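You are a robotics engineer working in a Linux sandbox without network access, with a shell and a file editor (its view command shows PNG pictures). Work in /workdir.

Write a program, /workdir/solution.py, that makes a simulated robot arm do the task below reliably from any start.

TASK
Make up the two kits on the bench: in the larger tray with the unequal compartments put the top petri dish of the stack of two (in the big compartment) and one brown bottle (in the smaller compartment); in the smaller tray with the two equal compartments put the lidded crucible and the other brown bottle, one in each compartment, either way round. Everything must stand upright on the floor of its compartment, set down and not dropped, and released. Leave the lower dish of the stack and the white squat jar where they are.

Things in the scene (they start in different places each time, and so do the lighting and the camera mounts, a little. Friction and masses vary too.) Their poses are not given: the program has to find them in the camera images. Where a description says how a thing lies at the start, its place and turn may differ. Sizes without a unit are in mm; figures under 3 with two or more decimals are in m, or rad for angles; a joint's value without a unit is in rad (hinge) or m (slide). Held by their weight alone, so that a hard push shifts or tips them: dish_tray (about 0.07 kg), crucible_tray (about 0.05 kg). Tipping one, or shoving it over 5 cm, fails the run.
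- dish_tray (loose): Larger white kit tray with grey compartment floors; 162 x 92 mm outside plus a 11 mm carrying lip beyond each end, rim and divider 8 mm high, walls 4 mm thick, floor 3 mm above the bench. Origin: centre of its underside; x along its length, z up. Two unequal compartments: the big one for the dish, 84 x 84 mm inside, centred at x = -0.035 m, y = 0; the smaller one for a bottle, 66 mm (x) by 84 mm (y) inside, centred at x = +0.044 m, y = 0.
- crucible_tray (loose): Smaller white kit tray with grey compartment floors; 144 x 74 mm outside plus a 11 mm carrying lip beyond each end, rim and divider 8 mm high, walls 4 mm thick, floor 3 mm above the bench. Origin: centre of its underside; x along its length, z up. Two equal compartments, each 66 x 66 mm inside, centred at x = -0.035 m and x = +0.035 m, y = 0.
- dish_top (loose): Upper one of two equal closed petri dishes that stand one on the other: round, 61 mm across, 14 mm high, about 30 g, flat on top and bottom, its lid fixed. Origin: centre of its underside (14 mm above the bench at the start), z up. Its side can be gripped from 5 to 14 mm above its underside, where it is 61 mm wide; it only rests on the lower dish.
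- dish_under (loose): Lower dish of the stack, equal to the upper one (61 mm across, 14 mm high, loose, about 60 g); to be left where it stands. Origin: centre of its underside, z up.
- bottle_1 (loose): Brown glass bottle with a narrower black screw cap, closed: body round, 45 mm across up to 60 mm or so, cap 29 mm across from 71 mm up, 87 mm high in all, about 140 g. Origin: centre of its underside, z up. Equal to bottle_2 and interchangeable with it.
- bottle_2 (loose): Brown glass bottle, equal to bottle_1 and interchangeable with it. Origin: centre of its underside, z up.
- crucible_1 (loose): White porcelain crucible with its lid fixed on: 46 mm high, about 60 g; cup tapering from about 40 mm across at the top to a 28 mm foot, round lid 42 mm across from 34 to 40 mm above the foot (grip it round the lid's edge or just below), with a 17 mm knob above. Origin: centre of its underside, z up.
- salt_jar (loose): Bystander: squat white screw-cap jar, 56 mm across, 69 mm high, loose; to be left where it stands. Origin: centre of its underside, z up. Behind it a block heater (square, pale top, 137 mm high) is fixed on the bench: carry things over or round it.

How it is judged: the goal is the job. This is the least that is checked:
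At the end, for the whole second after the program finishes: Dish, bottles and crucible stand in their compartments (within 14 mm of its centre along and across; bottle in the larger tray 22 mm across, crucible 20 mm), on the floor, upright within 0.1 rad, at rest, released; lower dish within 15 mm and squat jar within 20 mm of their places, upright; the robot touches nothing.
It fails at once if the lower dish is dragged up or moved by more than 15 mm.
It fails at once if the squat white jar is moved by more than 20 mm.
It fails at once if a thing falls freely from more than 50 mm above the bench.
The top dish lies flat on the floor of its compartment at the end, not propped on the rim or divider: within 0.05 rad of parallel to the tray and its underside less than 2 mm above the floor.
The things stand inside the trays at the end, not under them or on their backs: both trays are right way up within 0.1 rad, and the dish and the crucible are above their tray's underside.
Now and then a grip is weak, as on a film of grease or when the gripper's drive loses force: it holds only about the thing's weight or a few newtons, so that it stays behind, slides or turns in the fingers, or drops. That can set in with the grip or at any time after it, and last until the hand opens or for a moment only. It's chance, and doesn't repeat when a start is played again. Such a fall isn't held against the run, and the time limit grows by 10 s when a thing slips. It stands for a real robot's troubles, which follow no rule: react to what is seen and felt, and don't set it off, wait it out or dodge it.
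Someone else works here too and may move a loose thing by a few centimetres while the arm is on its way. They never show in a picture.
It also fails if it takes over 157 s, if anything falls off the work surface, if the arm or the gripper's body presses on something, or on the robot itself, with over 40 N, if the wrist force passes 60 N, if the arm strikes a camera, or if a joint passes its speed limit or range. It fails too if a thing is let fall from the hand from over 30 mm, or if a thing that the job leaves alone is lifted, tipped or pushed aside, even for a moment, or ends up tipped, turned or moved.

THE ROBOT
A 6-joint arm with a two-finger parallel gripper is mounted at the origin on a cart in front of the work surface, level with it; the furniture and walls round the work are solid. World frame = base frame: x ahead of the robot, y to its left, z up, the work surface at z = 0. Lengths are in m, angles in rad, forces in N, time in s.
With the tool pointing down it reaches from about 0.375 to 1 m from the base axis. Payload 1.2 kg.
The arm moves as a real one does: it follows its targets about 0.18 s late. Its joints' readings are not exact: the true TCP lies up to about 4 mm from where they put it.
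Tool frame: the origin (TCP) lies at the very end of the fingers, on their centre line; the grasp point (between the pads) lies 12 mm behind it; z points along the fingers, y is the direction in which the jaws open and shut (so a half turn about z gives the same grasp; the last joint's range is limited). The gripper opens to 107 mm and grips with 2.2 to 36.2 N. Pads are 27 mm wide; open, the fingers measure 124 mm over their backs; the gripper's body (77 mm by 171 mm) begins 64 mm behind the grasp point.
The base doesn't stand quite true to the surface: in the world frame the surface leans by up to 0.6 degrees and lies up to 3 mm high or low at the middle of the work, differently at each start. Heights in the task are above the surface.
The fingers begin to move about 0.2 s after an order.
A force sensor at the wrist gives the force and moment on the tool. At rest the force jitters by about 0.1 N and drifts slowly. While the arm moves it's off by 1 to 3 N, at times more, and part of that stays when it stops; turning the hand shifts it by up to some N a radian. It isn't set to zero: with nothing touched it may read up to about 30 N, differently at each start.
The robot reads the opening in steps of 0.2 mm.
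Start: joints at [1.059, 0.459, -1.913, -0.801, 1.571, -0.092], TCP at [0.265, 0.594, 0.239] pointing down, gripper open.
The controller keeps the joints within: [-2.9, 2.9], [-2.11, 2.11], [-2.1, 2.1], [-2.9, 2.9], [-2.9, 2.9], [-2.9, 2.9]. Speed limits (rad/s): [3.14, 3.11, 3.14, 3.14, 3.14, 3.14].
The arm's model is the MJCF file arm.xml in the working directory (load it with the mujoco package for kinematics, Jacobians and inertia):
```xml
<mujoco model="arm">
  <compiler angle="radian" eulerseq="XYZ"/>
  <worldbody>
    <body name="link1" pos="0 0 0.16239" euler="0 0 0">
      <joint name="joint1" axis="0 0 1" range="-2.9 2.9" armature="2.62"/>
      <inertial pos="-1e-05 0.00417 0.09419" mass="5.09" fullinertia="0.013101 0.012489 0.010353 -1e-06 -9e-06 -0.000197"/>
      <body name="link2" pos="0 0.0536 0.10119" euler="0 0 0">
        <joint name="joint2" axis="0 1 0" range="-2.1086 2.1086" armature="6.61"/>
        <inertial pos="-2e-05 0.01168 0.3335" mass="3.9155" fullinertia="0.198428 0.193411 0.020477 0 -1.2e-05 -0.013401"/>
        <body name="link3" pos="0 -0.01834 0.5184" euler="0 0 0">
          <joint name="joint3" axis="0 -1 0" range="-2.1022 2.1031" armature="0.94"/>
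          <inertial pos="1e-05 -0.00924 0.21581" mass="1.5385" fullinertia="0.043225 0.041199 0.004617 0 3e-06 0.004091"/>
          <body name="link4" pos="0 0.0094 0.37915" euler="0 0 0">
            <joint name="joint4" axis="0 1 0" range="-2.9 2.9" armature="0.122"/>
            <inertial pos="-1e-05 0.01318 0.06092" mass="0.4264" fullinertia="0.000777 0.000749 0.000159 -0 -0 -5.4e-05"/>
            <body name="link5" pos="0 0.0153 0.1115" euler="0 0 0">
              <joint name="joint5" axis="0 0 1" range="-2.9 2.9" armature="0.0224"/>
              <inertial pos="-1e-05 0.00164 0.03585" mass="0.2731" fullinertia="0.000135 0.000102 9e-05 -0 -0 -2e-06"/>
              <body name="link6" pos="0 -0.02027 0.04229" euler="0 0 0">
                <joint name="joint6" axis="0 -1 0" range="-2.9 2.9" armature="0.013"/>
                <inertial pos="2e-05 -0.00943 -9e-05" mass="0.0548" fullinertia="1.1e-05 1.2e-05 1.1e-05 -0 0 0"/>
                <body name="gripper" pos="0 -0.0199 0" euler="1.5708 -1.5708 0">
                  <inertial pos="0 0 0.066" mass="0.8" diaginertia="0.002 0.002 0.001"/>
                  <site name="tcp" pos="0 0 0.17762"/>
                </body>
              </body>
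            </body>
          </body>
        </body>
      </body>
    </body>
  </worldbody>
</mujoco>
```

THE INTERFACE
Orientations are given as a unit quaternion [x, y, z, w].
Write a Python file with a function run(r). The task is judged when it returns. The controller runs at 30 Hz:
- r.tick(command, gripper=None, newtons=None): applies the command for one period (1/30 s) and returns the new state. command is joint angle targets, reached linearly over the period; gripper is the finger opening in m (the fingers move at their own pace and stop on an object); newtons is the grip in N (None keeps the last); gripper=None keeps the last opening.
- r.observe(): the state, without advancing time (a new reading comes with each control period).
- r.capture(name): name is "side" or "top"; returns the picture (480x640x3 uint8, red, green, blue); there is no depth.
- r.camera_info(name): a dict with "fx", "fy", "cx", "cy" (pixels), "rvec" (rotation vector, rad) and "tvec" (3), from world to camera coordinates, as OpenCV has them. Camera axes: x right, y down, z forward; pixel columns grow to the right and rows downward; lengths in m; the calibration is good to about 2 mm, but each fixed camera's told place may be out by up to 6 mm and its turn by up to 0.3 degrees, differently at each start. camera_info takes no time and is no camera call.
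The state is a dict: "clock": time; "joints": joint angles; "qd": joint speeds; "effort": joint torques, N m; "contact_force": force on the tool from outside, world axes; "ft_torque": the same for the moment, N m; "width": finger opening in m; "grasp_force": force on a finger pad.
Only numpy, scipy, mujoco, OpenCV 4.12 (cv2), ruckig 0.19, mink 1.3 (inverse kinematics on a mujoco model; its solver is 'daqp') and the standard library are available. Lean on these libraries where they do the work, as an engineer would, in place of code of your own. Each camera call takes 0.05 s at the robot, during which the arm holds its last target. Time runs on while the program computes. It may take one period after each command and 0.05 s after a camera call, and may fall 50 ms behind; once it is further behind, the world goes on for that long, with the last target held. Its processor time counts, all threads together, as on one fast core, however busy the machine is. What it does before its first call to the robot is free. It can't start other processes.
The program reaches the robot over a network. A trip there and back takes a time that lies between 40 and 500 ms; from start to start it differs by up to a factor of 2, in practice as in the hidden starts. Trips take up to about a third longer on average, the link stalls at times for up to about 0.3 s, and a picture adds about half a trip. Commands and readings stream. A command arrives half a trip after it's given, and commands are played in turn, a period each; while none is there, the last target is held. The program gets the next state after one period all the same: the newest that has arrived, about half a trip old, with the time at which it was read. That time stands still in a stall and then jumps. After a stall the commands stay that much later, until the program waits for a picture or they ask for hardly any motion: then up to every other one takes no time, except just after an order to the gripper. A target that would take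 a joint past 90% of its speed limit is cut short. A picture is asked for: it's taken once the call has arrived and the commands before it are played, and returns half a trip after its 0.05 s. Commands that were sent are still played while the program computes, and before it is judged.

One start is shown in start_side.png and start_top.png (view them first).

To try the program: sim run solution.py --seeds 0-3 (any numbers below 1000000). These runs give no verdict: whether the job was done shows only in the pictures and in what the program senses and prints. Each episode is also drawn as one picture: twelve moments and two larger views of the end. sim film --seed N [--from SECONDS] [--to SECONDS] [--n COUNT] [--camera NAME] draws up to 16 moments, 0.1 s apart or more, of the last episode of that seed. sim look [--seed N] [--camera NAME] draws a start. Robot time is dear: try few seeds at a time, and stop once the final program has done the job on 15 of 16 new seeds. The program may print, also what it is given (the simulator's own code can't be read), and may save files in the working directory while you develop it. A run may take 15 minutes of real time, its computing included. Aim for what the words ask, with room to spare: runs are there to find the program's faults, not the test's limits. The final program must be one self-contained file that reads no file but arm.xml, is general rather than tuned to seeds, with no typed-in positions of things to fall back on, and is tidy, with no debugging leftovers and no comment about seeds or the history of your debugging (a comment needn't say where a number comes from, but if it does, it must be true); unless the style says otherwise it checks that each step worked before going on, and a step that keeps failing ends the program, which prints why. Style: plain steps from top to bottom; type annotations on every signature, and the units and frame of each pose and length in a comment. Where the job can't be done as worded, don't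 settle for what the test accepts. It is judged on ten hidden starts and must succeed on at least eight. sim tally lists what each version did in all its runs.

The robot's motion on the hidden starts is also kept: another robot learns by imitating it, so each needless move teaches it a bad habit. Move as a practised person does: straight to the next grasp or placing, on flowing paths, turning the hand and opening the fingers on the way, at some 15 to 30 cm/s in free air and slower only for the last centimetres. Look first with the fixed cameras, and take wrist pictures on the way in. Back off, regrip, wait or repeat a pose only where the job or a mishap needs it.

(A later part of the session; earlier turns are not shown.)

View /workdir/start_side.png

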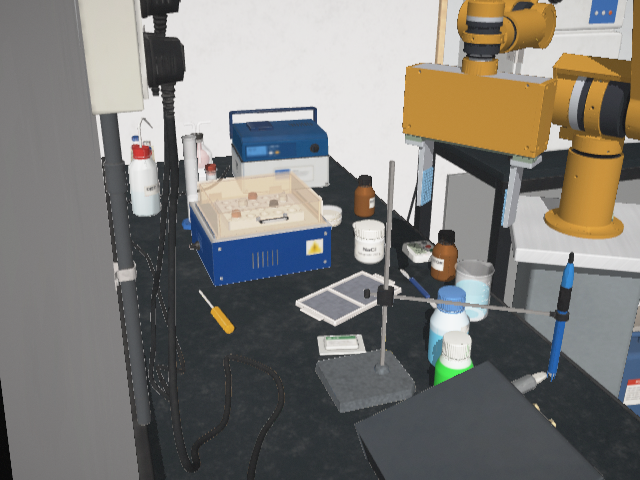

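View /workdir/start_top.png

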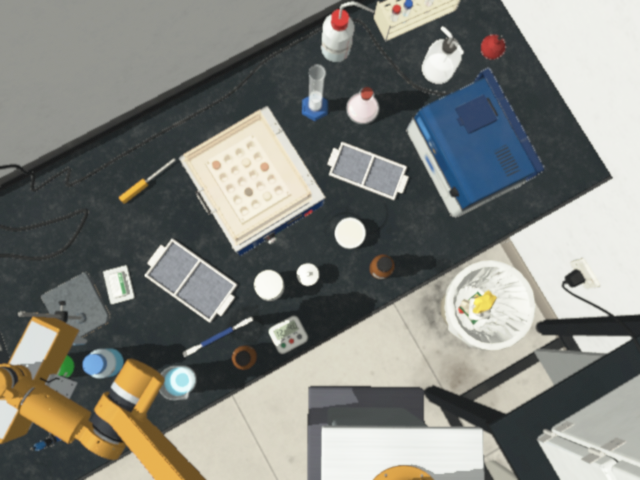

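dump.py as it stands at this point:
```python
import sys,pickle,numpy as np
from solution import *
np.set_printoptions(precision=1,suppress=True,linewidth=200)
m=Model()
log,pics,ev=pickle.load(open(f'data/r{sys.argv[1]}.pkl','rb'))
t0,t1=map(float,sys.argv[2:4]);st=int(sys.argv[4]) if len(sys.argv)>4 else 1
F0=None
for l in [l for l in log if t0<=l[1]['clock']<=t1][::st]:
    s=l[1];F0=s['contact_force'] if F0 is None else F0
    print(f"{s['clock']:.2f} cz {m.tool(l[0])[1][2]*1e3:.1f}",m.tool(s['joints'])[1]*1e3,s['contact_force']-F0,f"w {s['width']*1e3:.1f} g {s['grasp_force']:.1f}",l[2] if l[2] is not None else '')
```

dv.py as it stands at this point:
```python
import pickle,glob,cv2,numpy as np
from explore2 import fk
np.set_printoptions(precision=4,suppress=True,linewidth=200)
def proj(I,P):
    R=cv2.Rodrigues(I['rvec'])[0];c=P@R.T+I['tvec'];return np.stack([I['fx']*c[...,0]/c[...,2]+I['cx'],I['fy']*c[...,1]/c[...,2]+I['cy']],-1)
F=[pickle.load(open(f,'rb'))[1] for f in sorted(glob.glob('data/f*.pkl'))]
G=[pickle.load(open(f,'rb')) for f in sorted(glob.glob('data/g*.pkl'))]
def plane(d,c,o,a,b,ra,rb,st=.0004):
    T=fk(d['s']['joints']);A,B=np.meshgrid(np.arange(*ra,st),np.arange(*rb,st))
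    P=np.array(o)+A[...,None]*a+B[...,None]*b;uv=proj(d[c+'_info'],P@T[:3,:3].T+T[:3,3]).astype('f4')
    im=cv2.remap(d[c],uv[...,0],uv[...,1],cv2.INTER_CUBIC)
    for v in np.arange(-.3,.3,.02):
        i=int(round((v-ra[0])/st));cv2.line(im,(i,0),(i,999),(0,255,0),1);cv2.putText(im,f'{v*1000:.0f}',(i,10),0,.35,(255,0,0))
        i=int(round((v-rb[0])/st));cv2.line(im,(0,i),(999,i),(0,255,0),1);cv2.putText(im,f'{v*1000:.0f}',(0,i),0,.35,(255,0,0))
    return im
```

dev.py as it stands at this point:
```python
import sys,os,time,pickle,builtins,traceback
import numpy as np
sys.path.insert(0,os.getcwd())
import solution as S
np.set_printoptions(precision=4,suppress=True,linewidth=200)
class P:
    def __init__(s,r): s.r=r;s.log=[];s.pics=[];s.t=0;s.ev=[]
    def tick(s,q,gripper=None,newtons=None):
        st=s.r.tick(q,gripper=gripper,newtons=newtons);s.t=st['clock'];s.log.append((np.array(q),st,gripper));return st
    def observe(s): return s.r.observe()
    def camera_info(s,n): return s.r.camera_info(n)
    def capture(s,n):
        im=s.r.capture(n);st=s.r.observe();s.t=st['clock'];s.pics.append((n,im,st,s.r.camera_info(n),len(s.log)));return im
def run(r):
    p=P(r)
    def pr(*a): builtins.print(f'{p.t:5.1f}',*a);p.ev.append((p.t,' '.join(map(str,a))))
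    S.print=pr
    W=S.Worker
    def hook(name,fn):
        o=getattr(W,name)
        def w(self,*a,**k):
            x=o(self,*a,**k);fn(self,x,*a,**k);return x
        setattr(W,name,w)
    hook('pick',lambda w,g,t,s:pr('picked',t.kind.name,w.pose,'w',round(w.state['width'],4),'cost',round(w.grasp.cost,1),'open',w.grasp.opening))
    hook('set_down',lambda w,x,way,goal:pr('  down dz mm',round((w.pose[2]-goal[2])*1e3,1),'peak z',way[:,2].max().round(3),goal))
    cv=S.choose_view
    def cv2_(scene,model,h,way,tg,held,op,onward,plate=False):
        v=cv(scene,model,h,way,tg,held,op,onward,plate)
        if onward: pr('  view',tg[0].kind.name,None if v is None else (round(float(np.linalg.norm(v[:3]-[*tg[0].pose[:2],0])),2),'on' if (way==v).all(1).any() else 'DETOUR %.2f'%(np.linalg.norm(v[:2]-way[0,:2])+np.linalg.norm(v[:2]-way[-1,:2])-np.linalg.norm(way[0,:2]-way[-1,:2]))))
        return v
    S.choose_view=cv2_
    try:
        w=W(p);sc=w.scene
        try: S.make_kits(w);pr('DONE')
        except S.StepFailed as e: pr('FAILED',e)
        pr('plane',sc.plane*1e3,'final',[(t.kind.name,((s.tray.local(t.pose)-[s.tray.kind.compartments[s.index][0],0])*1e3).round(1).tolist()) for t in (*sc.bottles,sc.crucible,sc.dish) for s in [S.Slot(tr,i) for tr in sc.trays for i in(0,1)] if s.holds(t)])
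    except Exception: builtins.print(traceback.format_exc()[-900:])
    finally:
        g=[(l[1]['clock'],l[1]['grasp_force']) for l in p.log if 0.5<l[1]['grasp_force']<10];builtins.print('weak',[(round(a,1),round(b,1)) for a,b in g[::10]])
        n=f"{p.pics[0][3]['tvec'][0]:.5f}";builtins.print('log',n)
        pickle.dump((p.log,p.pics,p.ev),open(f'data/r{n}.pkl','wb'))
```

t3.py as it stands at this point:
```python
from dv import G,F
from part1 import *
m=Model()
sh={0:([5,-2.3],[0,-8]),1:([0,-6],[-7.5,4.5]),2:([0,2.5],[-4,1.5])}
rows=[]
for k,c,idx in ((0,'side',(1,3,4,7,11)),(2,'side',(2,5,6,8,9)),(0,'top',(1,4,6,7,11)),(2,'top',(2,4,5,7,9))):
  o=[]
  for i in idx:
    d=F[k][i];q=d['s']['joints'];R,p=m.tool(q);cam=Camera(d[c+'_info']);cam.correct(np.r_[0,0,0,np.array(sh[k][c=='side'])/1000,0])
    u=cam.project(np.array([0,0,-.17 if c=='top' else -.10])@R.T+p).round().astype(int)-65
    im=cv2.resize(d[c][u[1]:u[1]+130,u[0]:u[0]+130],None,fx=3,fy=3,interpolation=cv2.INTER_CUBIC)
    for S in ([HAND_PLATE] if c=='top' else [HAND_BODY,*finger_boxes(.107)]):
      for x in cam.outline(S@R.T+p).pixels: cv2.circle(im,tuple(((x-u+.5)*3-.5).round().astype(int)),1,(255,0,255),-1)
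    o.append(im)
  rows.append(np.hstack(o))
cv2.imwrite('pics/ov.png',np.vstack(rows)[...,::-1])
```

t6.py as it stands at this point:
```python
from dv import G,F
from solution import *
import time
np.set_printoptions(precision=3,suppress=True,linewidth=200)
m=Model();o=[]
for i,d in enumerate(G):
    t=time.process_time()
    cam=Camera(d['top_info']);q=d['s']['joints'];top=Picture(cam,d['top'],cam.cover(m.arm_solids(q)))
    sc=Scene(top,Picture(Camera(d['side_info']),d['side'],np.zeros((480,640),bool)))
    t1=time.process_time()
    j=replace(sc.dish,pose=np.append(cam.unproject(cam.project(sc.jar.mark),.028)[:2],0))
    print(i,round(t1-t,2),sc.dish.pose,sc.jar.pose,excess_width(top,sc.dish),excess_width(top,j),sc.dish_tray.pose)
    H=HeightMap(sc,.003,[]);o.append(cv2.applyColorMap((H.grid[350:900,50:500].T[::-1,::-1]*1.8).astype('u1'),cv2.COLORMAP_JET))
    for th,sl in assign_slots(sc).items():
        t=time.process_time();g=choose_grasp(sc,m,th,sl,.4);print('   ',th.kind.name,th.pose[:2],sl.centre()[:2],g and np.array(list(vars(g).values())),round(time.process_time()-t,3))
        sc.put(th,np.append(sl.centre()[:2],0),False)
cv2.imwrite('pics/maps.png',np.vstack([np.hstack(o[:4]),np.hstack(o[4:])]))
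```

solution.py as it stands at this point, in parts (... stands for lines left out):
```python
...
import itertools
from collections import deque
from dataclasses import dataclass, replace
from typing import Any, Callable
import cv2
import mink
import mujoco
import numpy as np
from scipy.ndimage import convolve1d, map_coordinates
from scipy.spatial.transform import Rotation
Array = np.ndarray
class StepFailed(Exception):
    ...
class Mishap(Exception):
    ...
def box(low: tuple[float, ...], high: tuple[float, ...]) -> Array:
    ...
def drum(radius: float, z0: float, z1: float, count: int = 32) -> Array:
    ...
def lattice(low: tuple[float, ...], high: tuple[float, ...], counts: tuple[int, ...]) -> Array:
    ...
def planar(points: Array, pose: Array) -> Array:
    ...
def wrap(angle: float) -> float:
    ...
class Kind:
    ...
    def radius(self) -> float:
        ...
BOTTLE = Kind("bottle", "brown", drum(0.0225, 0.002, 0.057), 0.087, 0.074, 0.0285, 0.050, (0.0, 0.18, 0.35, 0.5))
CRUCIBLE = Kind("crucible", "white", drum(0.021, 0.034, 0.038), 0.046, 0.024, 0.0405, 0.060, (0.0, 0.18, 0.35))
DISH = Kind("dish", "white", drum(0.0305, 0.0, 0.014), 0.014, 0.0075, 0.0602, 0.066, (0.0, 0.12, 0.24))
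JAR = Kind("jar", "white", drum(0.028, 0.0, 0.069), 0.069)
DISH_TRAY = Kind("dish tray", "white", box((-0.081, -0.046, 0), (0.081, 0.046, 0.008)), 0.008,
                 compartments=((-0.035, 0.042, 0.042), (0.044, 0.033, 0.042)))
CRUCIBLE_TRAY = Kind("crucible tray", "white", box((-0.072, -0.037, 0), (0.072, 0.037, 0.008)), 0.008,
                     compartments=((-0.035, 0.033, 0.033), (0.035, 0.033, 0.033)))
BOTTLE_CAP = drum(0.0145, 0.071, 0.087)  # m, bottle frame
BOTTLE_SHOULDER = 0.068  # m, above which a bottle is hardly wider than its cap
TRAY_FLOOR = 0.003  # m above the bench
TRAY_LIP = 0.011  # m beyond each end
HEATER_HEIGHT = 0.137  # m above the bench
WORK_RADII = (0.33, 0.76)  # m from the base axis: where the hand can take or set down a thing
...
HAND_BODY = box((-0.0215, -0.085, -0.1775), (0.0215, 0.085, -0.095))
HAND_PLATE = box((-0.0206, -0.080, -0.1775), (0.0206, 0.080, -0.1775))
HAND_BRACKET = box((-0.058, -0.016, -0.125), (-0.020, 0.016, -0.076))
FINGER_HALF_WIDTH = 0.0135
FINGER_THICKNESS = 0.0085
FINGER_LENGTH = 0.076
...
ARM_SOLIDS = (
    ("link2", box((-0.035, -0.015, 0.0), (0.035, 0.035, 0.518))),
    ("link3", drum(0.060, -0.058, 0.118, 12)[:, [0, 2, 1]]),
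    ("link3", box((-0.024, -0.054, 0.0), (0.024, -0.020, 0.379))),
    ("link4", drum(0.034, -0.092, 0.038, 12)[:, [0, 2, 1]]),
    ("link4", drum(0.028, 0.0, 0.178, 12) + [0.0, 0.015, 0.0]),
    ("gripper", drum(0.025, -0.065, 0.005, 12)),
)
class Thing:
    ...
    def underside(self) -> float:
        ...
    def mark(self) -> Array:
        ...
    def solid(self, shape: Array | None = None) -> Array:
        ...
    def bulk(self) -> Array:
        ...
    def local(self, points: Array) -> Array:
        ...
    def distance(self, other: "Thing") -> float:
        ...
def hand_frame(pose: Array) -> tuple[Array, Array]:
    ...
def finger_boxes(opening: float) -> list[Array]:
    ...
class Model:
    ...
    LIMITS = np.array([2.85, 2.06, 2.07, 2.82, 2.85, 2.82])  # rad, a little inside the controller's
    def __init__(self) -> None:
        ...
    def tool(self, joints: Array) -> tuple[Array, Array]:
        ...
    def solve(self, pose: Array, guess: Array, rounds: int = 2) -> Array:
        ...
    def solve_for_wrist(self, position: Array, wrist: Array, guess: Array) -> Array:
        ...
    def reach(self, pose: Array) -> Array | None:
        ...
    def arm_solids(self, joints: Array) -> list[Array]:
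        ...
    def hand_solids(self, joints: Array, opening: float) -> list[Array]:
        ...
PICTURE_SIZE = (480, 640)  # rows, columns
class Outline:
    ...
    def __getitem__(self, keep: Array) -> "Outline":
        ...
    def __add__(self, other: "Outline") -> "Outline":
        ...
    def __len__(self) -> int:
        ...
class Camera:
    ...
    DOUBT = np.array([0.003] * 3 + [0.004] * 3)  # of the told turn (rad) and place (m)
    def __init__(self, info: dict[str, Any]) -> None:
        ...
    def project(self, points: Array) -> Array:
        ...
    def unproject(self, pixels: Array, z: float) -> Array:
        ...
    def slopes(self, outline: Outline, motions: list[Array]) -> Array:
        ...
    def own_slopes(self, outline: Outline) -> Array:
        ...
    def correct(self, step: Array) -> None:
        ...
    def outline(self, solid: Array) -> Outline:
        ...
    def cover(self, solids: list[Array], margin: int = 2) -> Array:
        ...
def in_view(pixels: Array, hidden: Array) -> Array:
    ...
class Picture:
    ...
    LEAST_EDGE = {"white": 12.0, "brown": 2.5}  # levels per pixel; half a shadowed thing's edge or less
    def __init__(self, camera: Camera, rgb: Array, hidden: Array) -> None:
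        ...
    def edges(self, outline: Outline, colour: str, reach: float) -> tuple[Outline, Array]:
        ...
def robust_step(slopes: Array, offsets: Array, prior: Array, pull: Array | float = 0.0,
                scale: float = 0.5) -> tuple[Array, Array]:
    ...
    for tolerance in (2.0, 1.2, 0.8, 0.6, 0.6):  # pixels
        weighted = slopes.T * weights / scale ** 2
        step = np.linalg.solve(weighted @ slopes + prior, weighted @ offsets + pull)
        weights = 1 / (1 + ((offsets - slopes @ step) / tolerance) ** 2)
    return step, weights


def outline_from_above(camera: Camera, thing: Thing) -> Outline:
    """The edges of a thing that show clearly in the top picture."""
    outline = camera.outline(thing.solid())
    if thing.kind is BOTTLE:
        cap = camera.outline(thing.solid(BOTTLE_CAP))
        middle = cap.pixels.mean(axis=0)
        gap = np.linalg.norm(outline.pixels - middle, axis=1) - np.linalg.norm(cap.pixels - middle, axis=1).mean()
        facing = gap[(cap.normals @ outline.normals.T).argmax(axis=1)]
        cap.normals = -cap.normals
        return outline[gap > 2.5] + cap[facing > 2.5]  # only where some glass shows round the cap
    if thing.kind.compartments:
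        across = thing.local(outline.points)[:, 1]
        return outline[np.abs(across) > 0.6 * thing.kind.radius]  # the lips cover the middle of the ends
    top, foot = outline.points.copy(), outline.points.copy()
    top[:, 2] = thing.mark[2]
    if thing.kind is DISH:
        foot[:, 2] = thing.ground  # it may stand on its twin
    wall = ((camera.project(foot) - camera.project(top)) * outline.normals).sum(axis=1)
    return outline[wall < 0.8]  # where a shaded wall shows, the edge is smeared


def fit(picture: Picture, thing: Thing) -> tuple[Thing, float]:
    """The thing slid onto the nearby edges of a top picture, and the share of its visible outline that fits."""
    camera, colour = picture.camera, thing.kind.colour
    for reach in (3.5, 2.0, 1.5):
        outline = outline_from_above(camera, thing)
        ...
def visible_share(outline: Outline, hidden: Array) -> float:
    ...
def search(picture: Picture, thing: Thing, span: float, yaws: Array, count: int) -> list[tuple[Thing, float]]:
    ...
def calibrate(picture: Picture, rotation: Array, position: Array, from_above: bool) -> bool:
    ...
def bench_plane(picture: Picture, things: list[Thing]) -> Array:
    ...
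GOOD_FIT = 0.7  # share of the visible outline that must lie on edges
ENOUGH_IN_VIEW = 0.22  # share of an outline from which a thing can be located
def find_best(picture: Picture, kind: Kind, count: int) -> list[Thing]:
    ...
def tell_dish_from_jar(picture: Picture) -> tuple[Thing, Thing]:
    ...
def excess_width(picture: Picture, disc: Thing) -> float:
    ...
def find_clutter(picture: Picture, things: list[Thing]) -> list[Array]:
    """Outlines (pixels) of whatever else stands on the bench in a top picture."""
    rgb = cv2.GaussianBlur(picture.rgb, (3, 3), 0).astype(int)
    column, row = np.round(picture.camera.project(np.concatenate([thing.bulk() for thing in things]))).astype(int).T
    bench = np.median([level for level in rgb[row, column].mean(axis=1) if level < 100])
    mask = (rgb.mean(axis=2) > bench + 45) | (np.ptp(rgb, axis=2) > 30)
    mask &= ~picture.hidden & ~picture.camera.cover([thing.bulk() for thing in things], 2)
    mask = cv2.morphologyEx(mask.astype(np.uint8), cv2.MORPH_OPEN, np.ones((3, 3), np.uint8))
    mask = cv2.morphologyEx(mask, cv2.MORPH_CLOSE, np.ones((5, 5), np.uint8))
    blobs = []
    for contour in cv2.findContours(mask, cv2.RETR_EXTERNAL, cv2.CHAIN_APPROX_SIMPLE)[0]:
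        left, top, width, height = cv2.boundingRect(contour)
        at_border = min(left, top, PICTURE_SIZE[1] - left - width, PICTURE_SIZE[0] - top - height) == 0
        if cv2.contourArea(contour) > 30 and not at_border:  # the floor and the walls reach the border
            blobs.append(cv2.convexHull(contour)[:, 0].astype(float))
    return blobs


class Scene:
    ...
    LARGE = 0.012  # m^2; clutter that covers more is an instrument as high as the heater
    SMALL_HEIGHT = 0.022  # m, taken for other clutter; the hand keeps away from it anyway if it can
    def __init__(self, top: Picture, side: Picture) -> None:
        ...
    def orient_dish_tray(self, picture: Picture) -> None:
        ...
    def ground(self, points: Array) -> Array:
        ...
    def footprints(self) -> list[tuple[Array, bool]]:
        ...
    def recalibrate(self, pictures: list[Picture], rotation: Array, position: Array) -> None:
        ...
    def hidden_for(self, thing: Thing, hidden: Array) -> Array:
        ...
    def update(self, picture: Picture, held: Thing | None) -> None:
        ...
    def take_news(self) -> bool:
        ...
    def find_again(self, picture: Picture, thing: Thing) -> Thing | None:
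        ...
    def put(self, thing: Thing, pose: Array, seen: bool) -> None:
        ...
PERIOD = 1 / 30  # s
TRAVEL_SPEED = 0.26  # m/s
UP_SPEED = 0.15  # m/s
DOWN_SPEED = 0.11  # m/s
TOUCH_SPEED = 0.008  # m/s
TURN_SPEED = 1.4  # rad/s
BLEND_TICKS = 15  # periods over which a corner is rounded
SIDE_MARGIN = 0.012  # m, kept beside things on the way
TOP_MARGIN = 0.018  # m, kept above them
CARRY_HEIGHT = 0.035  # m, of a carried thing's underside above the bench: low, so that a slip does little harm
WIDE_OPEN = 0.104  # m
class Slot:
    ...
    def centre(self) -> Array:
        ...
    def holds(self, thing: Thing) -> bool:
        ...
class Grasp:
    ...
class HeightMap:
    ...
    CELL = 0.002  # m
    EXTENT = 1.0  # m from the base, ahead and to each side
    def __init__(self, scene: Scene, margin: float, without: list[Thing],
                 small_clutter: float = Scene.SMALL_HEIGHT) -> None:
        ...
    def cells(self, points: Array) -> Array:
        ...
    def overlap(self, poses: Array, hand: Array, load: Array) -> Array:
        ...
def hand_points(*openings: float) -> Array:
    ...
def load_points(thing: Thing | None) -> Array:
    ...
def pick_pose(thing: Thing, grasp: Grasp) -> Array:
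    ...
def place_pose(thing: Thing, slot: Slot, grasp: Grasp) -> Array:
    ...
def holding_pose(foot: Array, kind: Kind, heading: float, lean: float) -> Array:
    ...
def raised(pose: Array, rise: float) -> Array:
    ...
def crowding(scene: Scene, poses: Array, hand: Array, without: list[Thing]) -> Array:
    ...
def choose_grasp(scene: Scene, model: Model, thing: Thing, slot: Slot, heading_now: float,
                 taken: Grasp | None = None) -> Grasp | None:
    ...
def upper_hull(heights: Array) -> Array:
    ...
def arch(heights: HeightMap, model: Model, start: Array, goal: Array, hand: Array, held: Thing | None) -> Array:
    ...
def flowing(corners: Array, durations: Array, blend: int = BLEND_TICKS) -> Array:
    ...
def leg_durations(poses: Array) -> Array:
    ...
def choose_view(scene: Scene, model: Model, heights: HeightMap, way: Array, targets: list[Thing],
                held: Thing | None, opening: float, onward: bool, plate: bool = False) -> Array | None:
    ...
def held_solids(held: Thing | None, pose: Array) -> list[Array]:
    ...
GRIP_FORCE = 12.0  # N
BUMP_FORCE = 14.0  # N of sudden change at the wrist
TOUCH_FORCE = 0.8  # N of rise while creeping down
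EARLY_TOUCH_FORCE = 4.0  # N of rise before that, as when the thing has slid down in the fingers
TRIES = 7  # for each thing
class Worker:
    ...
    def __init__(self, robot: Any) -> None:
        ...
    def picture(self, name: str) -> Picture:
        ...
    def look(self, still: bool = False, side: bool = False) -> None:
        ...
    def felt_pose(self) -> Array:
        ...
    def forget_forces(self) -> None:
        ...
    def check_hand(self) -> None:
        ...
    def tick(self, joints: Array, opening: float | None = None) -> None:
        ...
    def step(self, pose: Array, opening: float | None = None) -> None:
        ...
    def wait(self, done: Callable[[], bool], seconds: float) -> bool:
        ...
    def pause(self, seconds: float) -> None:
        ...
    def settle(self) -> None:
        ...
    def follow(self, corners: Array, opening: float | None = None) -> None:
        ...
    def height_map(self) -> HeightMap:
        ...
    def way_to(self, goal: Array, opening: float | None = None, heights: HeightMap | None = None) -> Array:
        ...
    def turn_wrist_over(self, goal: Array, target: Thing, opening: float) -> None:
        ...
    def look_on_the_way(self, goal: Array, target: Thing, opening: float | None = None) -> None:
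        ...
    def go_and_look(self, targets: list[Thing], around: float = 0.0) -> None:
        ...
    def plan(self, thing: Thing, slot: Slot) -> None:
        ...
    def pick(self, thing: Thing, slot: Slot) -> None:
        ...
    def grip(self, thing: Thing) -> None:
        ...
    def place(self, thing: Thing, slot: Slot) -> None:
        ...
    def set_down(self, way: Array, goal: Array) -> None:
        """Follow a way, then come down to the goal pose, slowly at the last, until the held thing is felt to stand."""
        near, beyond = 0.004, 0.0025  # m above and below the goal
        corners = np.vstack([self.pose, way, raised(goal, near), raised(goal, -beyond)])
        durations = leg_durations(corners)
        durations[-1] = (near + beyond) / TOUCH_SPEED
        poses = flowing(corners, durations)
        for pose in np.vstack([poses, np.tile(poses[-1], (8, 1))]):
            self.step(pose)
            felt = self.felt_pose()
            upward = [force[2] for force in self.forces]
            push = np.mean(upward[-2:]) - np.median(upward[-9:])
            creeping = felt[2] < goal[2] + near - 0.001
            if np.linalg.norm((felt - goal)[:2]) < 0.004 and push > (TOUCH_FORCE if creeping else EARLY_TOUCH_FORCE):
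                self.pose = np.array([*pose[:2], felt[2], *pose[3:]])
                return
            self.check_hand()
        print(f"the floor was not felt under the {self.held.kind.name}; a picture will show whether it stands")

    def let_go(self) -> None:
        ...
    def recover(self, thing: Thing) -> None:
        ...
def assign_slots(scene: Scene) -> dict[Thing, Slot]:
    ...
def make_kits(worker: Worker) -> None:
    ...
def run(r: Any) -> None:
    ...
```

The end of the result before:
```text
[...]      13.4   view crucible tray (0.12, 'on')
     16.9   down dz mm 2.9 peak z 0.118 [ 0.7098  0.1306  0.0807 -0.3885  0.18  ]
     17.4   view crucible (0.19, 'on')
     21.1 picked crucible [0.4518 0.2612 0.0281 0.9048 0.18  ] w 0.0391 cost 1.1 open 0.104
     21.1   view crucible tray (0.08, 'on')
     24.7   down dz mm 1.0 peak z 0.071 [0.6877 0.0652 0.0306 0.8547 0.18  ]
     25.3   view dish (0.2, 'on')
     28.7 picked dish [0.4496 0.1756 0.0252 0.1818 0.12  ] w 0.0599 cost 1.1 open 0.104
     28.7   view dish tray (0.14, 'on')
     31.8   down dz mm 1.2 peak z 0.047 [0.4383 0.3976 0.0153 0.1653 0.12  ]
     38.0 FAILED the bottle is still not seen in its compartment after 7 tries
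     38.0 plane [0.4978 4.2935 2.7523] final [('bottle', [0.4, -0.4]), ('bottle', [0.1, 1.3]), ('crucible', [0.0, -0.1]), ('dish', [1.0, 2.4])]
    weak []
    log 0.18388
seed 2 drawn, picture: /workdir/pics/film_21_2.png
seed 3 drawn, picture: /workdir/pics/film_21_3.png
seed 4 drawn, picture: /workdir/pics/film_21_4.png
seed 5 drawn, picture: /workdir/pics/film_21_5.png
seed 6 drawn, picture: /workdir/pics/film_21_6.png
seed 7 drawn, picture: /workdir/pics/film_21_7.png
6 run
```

```bash
cd /workdir; cp solution.py v1.py; cat > replay.py <<'E'
import pickle,numpy as np,cv2
class R:
    def __init__(s,n): s.log,s.pics,s.ev=pickle.load(open(f'data/r{n}.pkl','rb'));s.i=0;s.j=0;s.st=dict(s.pics[0][2])
    def tick(s,q,gripper=None,newtons=None): s.st=s.log[s.i][1];s.i+=1;return s.st
    def observe(s): return s.st
    def camera_info(s,n): return next(p[3] for p in s.pics if p[0]==n)
    def capture(s,n):
        p=s.pics[s.j];s.j+=1;assert p[0]==n;s.st=p[2];s.i=p[4];return p[1]
E
cat > t7.py <<'E'
from replay import *
import v1 as S
np.set_printoptions(precision=3,suppress=True,linewidth=200)
tiles=[]
for n in('0.21520','0.20668','0.20558','0.20751','0.17705','0.18388'):
    r=R(n);w=S.Worker(r);print('==',n)
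    oa=S.arch;flag=[]
    def arch(h,m,s,g,hand,held):
        try: return oa(h,m,s,g,hand,held)
        except S.Mishap:
            if not flag:
                flag.append(1);print(s,g);o=m.reach;m.reach=lambda p:1;P=oa(h,m,s,g,hand,held);del m.reach
                for p in P[::8]: print('   ',p,m.reach(p),m.config.q)
            raise
    S.arch=arch
    try: S.make_kits(w)
    except Exception as e: print(repr(e))
    S.arch=oa
    if n in('0.21520','0.20668'):continue
    for b in w.scene.things[2:6]:
        p=r.pics[r.j-1];cam=w.scene.top;q=p[2]['joints'];hid=w.scene.hidden_for(b,cam.cover(w.model.arm_solids(q)+w.model.hand_solids(q,.06)))
        pic=S.Picture(cam,p[1],hid);o=S.outline_from_above(cam,b)
        print(b.kind.name,b.seen,b.lost,round(S.visible_share(o,hid),2),S.fit(pic,b)[1],len(o))
        u=cam.project(b.mark).astype(int)-28;im=cv2.resize(p[1][u[1]:u[1]+56,u[0]:u[0]+56],None,fx=6,fy=6,interpolation=cv2.INTER_CUBIC)
        for x in o.pixels: cv2.circle(im,tuple(((x-u+.5)*6-.5).round().astype(int)),2,(0,255,0),-1)
        tiles.append(im)
cv2.imwrite('pics/ov.png',np.vstack([np.hstack(tiles[i:i+4]) for i in range(0,16,4)])[...,::-1])
E
python t7.py | grep -v "no clear"; python dump.py 0.18388 8.6 9.2;python dump.py 0.20558 30.9 31.5; python dump.py 0.20668 17.3 19 2
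```

View /workdir/pics/ov.png

```text
== 0.21520
[ 0.424  0.23   0.076 -0.08   0.18 ] [ 0.522  0.499  0.081 -0.194  0.18 ]
    [ 0.424  0.23   0.111 -0.08   0.18 ] [ 0.41   0.755 -1.693  2.105 -1.487  0.483] [ 0.41   0.755 -1.693  2.105 -1.487  0.483]
    [ 0.432  0.303  0.142 -0.108  0.18 ] [ 0.542  0.783 -1.519  2.266 -1.462  0.642] [ 0.542  0.783 -1.519  2.266 -1.462  0.642]
    [ 0.452  0.372  0.172 -0.137  0.18 ] [ 0.633  0.844 -1.287  2.451 -1.446  0.762] [ 0.633  0.844 -1.287  2.451 -1.446  0.762]
    [ 0.482  0.437  0.203 -0.166  0.18 ] [ 0.69   0.948 -0.975  2.671 -1.435  0.848] [ 0.69   0.948 -0.975  2.671 -1.435  0.848]
    [ 0.522  0.499  0.234 -0.194  0.18 ] None [ 0.722  1.144 -0.463  2.996 -1.428  0.909]
StepFailed('the bottle is still not seen in its compartment after 7 tries')
== 0.20668
[0.49  0.474 0.082 0.763 0.   ] [0.43  0.147 0.076 0.709 0.   ]
    [0.49  0.474 0.16  0.763 0.   ] None [ 0.68   1.132 -0.724  2.856 -1.571 -0.083]
    [0.475 0.392 0.159 0.75  0.   ] [ 0.592  0.981 -1.071  2.661 -1.571 -0.157] [ 0.592  0.981 -1.071  2.661 -1.571 -0.157]
    [0.46  0.31  0.158 0.736 0.   ] [ 0.485  0.873 -1.319  2.52  -1.571 -0.251] [ 0.485  0.873 -1.319  2.52  -1.571 -0.251]
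    [0.445 0.229 0.132 0.723 0.   ] [ 0.354  0.823 -1.525  2.364 -1.571 -0.368] [ 0.354  0.823 -1.525  2.364 -1.571 -0.368]
    [0.43  0.147 0.107 0.709 0.   ] [ 0.197  0.801 -1.683  2.229 -1.571 -0.512] [ 0.197  0.801 -1.683  2.229 -1.571 -0.512]
the bottle slipped
StepFailed('the bottle is still not seen in its compartment after 7 tries')
== 0.20558
the dish tray has moved by 25 mm
StepFailed('the bottle is still not seen in its compartment after 7 tries')
bottle False False 1.0 0.5416666666666666 48
bottle True False 0.65 0.6944444444444444 50
crucible True False 1.0 1.0 34
dish True False 1.0 0.9615384615384616 26
== 0.20751
StepFailed('the bottle is still not seen in its compartment after 7 tries')
bottle False False 1.0 0.46 50
bottle False False 1.0 0.5833333333333334 48
crucible True False 1.0 0.9705882352941176 34
dish True False 0.86 0.9090909090909091 24
== 0.17705
StepFailed('the bottle is still not seen in its compartment after 7 tries')
bottle False False 1.0 0.6458333333333334 48
bottle True False 1.0 0.6041666666666666 48
crucible True False 1.0 1.0 34
dish True False 0.61 1.0 23
== 0.18388
StepFailed('the bottle is still not seen in its compartment after 7 tries')
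bottle False False 1.0 0.62 50
bottle False False 1.0 0.5 48
crucible True False 1.0 0.9705882352941176 34
dish True False 0.59 0.8 26
8.60 cz 84.5 [490.  451.  101.9] [0. 0. 0.] w 28.5 g 12.0 
8.64 cz 84.2 [491.3 451.9  98.6] [ 0.1  0.  -0.8] w 28.5 g 12.0 
8.68 cz 84.0 [491.9 452.4  96.2] [-0.2 -0.2 -0.9] w 28.5 g 12.0 
8.71 cz 83.7 [492.2 452.6  94.1] [ 0.  -0.6 -1.2] w 28.5 g 12.0 
8.72 cz 83.4 [492.3 452.7  93.2] [ 0.  -0.5 -0.7] w 28.5 g 12.0 
8.75 cz 83.2 [492.5 452.8  91.9] [-0.3 -0.6 -0.8] w 28.5 g 12.0 
8.80 cz 82.9 [492.9 453.1  89.7] [-0.5 -0.5 -0.9] w 28.5 g 12.0 
8.83 cz 82.6 [493.  453.2  88.7] [-0.4 -0.1 -0.8] w 28.5 g 12.0 
8.88 cz 82.4 [493.2 453.4  87.6] [-0.1 -0.6 -0.7] w 28.5 g 12.0 
8.91 cz 82.1 [493.3 453.4  87. ] [-0.2 -0.4 -0.7] w 28.5 g 12.0 
8.93 cz 81.8 [493.3 453.5  86.7] [-0.5 -0.4 -0.8] w 28.5 g 12.0 
8.97 cz 81.6 [493.4 453.5  86. ] [-0.1 -0.2 -0.6] w 28.5 g 12.0 
9.00 cz 81.3 [493.5 453.6  85.6] [-0.3 -0.1 -0.6] w 28.5 g 12.0 
9.03 cz 81.0 [493.5 453.6  85.4] [-0.4 -0.4  4.1] w 28.5 g 12.0 
9.07 cz 80.8 [493.6 453.6  85.3] [-0.2 -0.5  4.9] w 28.5 g 12.0 
9.10 cz 85.3 [493.6 453.6  85.3] [-0.2 -0.9  5.1] w 28.5 g 12.0 0.05
9.13 cz 85.3 [493.7 453.6  85.3] [-0.3 -0.8  7.2] w 28.5 g 12.0 
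9.17 cz 85.3 [493.7 453.6  85.3] [-0.3 -0.9  8.7] w 28.5 g 12.0 
9.20 cz 85.3 [493.7 453.6  85.2] [-0.3 -0.9  9.8] w 28.5 g 12.0 
30.93 cz 13.7 [402.5 412.5  34.3] [0. 0. 0.] w 59.6 g 12.0 
30.98 cz 13.3 [403.7 416.1  29.5] [-0.7  0.  -0.1] w 59.6 g 12.0 
31.02 cz 13.0 [404.2 417.4  26.2] [-0.3  0.3 -0.4] w 59.6 g 12.0 
31.06 cz 12.8 [404.4 417.9  23.8] [ 0.  -0.5 -0.2] w 59.6 g 12.0 
31.09 cz 12.5 [404.6 418.3  21.7] [-0.3 -0.1 -0.6] w 59.6 g 12.0 
31.12 cz 12.2 [404.9 418.5  20. ] [-0.6 -0.3 -0.5] w 59.6 g 12.0 
31.15 cz 12.0 [405.  418.6  18.9] [-0.3 -0.4 -0.3] w 59.6 g 12.0 
31.18 cz 11.7 [405.3 418.8  17.7] [-0.5 -0.1 -0.3] w 59.6 g 12.0 
31.23 cz 11.4 [405.5 419.   16.6] [-0.5 -0.2 -0.4] w 59.6 g 12.0 
31.25 cz 11.2 [405.6 419.1  16. ] [-0.8 -0.  -0.4] w 59.6 g 12.0 
31.28 cz 10.9 [405.7 419.2  15.4] [-0.7 -0.  -0.4] w 59.6 g 12.0 
31.29 cz 10.6 [405.8 419.2  15.3] [-0.5 -0.1 -0.4] w 59.6 g 12.0 
31.36 cz 10.4 [405.9 419.4  14.3] [-0.4 -0.2 -0.8] w 59.6 g 12.0 
31.38 cz 10.1 [406.  419.4  14.1] [-0.3  0.  -0.4] w 59.6 g 12.0 
31.43 cz 9.8 [406.  419.5  13.7] [-0.5  0.3  1.8] w 59.6 g 12.0 
31.46 cz 13.7 [406.  419.5  13.6] [-1.4  0.   5.4] w 59.6 g 12.0 0.066
31.49 cz 13.7 [406.  419.5  13.6] [-1.7 -0.1  6.3] w 59.6 g 12.0 
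17.74 cz 76.0 [429.7 146.9  76. ] [0. 0. 0.] w 28.5 g 12.0 
17.82 cz 76.4 [429.8 146.9  76. ] [ 0.3 -0.3 -0.1] w 28.7 g 6.1 
17.88 cz 78.1 [429.8 146.9  76. ] [ 0.3 -0.3 -0.1] w 28.7 g 5.1 
17.96 cz 81.8 [429.8 146.8  76. ] [ 0.2 -0.3 -0.3] w 28.7 g 5.0 
18.00 cz 87.9 [429.8 146.8  76. ] [ 0.2 -0.3 -0.3] w 28.7 g 5.0 
18.07 cz 95.3 [429.8 146.8  76. ] [ 0.4 -0.2 -0.2] w 28.7 g 5.0 
18.16 cz 102.2 [429.8 146.8  76. ] [ 0.2 -0.2 -0.3] w 28.7 g 5.0 
18.23 cz 107.2 [429.6 146.8  76.4] [ 0.1 -0.2 -0.7] w 28.7 g 5.0 
18.28 cz 109.8 [429.2 146.7  77.9] [ 0.1 -0.2 -1.1] w 28.7 g 5.0 
18.32 cz 110.7 [429.  146.7  79.4] [-0.3 -0.  -0.8] w 28.7 g 5.0 
18.42 cz 110.8 [429.5 146.2  87.4] [ 0.5  0.  -0. ] w 26.6 g 0.4 
18.49 cz 110.8 [431.8 144.4  95.3] [ 0.4 -0.6 -0.1] w 5.7 g 0.0 
18.52 cz 110.8 [433.1 143.3  97.9] [ 0.3 -0.7 -0.3] w 3.3 g 0.0 
18.62 cz 110.8 [442.6 134.7 106.8] [-1.2  0.6  0.5] w 0.5 g 0.0 
18.68 cz 110.8 [449.4 128.6 109.3] [-0.4  0.4  0.1] w 0.5 g 0.0 
18.75 cz 110.8 [461.6 117.9 111.4] [ 0.6 -0.7  0.2] w 0.5 g 0.0
```

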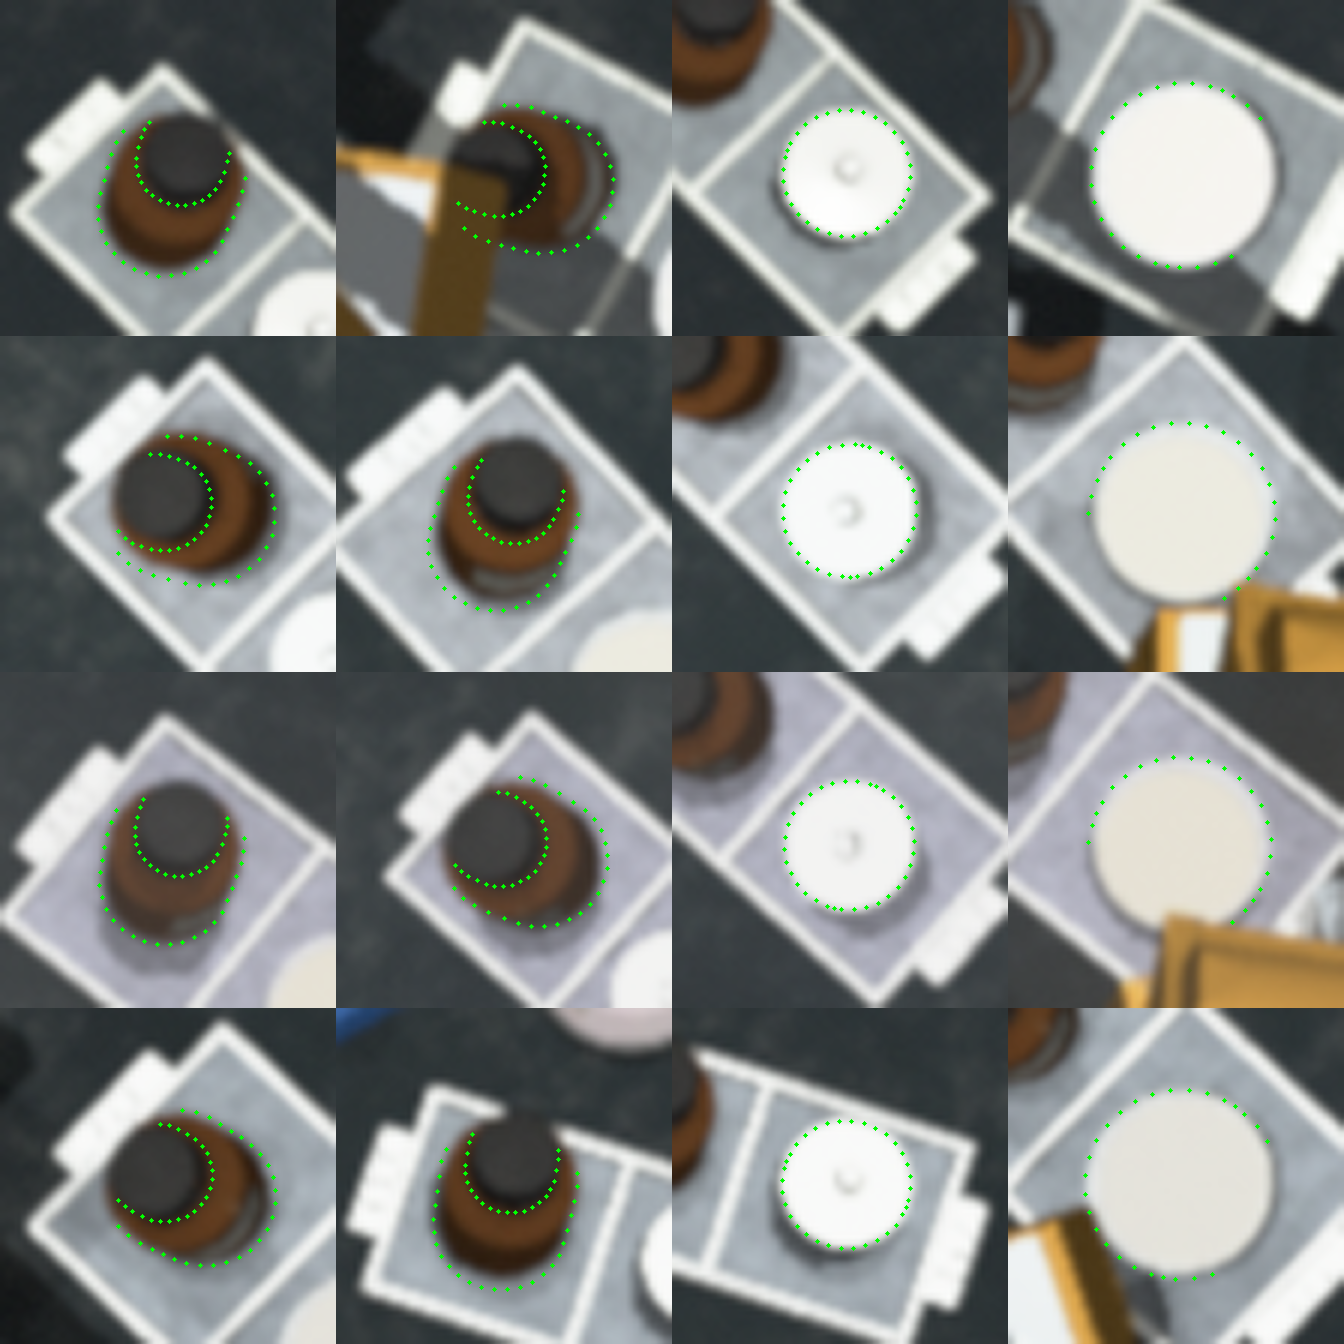

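```bash
cd /workdir; cat > ed.py <<'E'
class Ed:
    def __init__(s,f='solution.py'): s.f=f;s.s=open(f).read()
    def rep(s,a,b):
        assert s.s.count(a)==1,(s.s.count(a),a)
        s.s=s.s.replace(a,b)
    def between(s,a,b,new):
        i=s.s.index(a);j=s.s.index(b,i);s.s=s.s[:i]+new+s.s[j:]
    def save(s): open(s.f,'w').write(s.s)
E
python - <<'E'
from ed import *
e=Ed()
e.between("    mask = cv2.morphologyEx(mask.astype","    for contour in",'''    mask = cv2.morphologyEx(mask.astype(np.uint8), cv2.MORPH_CLOSE, np.ones((5, 5), np.uint8))
    # Thick and thin parts are kept apart, so that a tool lying against an instrument does not swell its outline.
    thick = cv2.morphologyEx(mask, cv2.MORPH_OPEN, np.ones((9, 9), np.uint8))
    thin = cv2.morphologyEx(mask - thick, cv2.MORPH_OPEN, np.ones((2, 2), np.uint8))
    blobs = []
''')
e.rep("    for contour in cv2.findContours(mask, cv2.RETR_EXTERNAL, cv2.CHAIN_APPROX_SIMPLE)[0]:","    for contour in itertools.chain(*(cv2.findContours(part, cv2.RETR_LIST, cv2.CHAIN_APPROX_SIMPLE)[0]\n                                     for part in (thick, thin))):")
e.rep("cv2.RETR_LIST","cv2.RETR_EXTERNAL")
e.rep("np.ones((9, 9), np.uint8)","cv2.getStructuringElement(cv2.MORPH_ELLIPSE, (9, 9))")
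e.between("def outline_from_above","def fit(",'''def outline_from_above(camera: Camera, thing: Thing) -> Outline:
    """The edges of a thing that show clearly in the top picture."""
    outline = camera.outline(thing.solid())
    if thing.kind.compartments:
        across = thing.local(outline.points)[:, 1]
        return outline[np.abs(across) > 0.6 * thing.kind.radius]  # the lips cover the middle of the ends
    top, foot = outline.points.copy(), outline.points.copy()
    top[:, 2] = thing.mark[2]
    if thing.kind is DISH:
        foot[:, 2] = thing.ground  # it may stand on its twin
    clear = ((camera.project(foot) - camera.project(top)) * outline.normals).sum(axis=1) < 0.8  # no shaded wall shows
    if thing.kind is not BOTTLE:
        return outline[clear]
    cap = camera.outline(thing.solid(BOTTLE_CAP))
    cap.normals = -cap.normals  # dark inside, brown outside
    opposite = (cap.normals @ outline.normals.T).argmin(axis=0)
    glass = ((outline.pixels - cap.pixels[opposite]) * outline.normals).sum(axis=1) > 2.0  # shows beside the cap
    return outline[clear & glass] + cap[glass[(cap.normals @ outline.normals.T).argmin(axis=1)]]


''')
e.rep("near, beyond = 0.004, 0.0025","near, beyond = 0.005, 0.002")
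e.save()
E
cat > t8.py <<'E'
import glob
from replay import *
from dv import G
import v1, solution as S
np.set_printoptions(precision=2,suppress=True,linewidth=200)
m=S.Model();o=[]
for d in G:
    cam=S.Camera(d['top_info']);q=d['s']['joints'];top=S.Picture(cam,d['top'],cam.cover(m.arm_solids(q))|cam.cover(m.hand_solids(q,.107),8))
    sc=S.Scene(top,S.Picture(S.Camera(d['side_info']),d['side'],np.zeros((480,640),bool)))
    H=S.HeightMap(sc,.003,[]);o.append(cv2.applyColorMap((H.grid[350:900,50:500].T[::-1,::-1]*1.8).astype('u1'),cv2.COLORMAP_JET))
    print([round(S.fit(top,b)[1],2) for b in sc.bottles],end=' ')
cv2.imwrite('pics/maps.png',np.vstack([np.hstack(o[:4]),np.hstack(o[4:])]))
print()
A={}
for n in('0.20558','0.20751','0.17705','0.18388'):
    r=R(n);w=v1.Worker(r);rel=[];ol=v1.Worker.let_go
    def lg(s): t=s.held;ol(s);rel.append((t.kind.name,s.pose.copy(),r.j,t.ground))
    v1.Worker.let_go=lg;v1.print=lambda *a:0
    try: v1.make_kits(w)
    except Exception as e: pass
    v1.Worker.let_go=ol;cam=w.scene.top
    for name,pose,j,g in rel[:2]:
        b=S.Thing(S.BOTTLE,np.r_[pose[:2],0],.003,g);Q=[];D=[]
        for p in r.pics[j:]:
            if p[0]!='top':continue
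            q=p[2]['joints'];hid=cam.cover(m.arm_solids(q)+m.hand_solids(q,.08),3);pic=S.Picture(cam,p[1],hid);o=S.outline_from_above(cam,b)
            if S.visible_share(o,hid)<.3: continue
            f,ql=S.fit(pic,b);Q.append(ql);u=b.pose[:2]-[.36,.2];u/=np.linalg.norm(u);d=f.pose[:2]-b.pose[:2];D.append([d@u,d@[-u[1],u[0]]])
            o=S.outline_from_above(cam,f);fo,off=pic.edges(o,'brown',2)
            for k,sel in(('cap',fo.points[:,2]-g>.065),('body',fo.points[:,2]-g<.065)):A.setdefault(k,[]).extend(off[sel])
        print(n,len(o),np.array(Q),np.mean(D,0)*1e3)
print({k:np.median(v) for k,v in A.items()})
E
python t8.py
```

View /workdir/pics/maps.png

```text
[1.0, 1.0] [0.98, 0.95] [0.95, 0.92] [1.0, 1.0] [1.0, 0.97] [1.0, 0.96] [1.0, 0.98] [1.0, 1.0] 
0.20558 36 [0.69 0.69 0.69 0.69 0.69 0.67 0.69 0.69 0.72 0.69 0.9  0.91 0.91 0.91 0.91 0.91 0.91] [0.94 0.35]
0.20558 36 [0.69 0.91 0.67 0.69 0.67 0.64 0.72 0.67 0.72 0.67 0.69 0.69 0.67] [-1.07 -1.37]
0.20751 38 [0.74 0.74 0.74 0.74 0.74 0.74 0.76 0.74 0.74 0.74 0.74 0.74 0.74 0.76 0.71 0.71] [-0.71 -2.65]
0.20751 38 [0.71 0.66 0.66 0.66 0.66 0.66 0.68 0.68 0.66 0.66 0.63] [2.78 0.18]
0.17705 36 [0.83 0.78 0.83 0.83 0.83 0.81 0.78 0.89 0.83 0.83 0.83 0.81 0.83 0.81 0.83 0.83 0.81] [-0.08 -0.7 ]
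0.17705 36 [0.72 0.9  0.72 0.72 0.72 0.72 0.72 0.72 0.75 0.72 0.75 0.72] [-0.8   0.12]
0.18388 39 [0.67 0.69 0.64 0.69 0.69 0.72 0.67 0.67 0.72 0.72 0.72 0.72 0.74 0.74 0.74 0.74 0.69] [0.41 0.5 ]
0.18388 34 [0.71 0.79 0.76 0.75 0.68 0.71 0.68 0.68 0.74 0.68 0.71 0.68 0.71] [ 0.68 -0.95]
{'cap': np.float64(0.15123789012432098), 'body': np.float64(-0.8646184653043747)}
```

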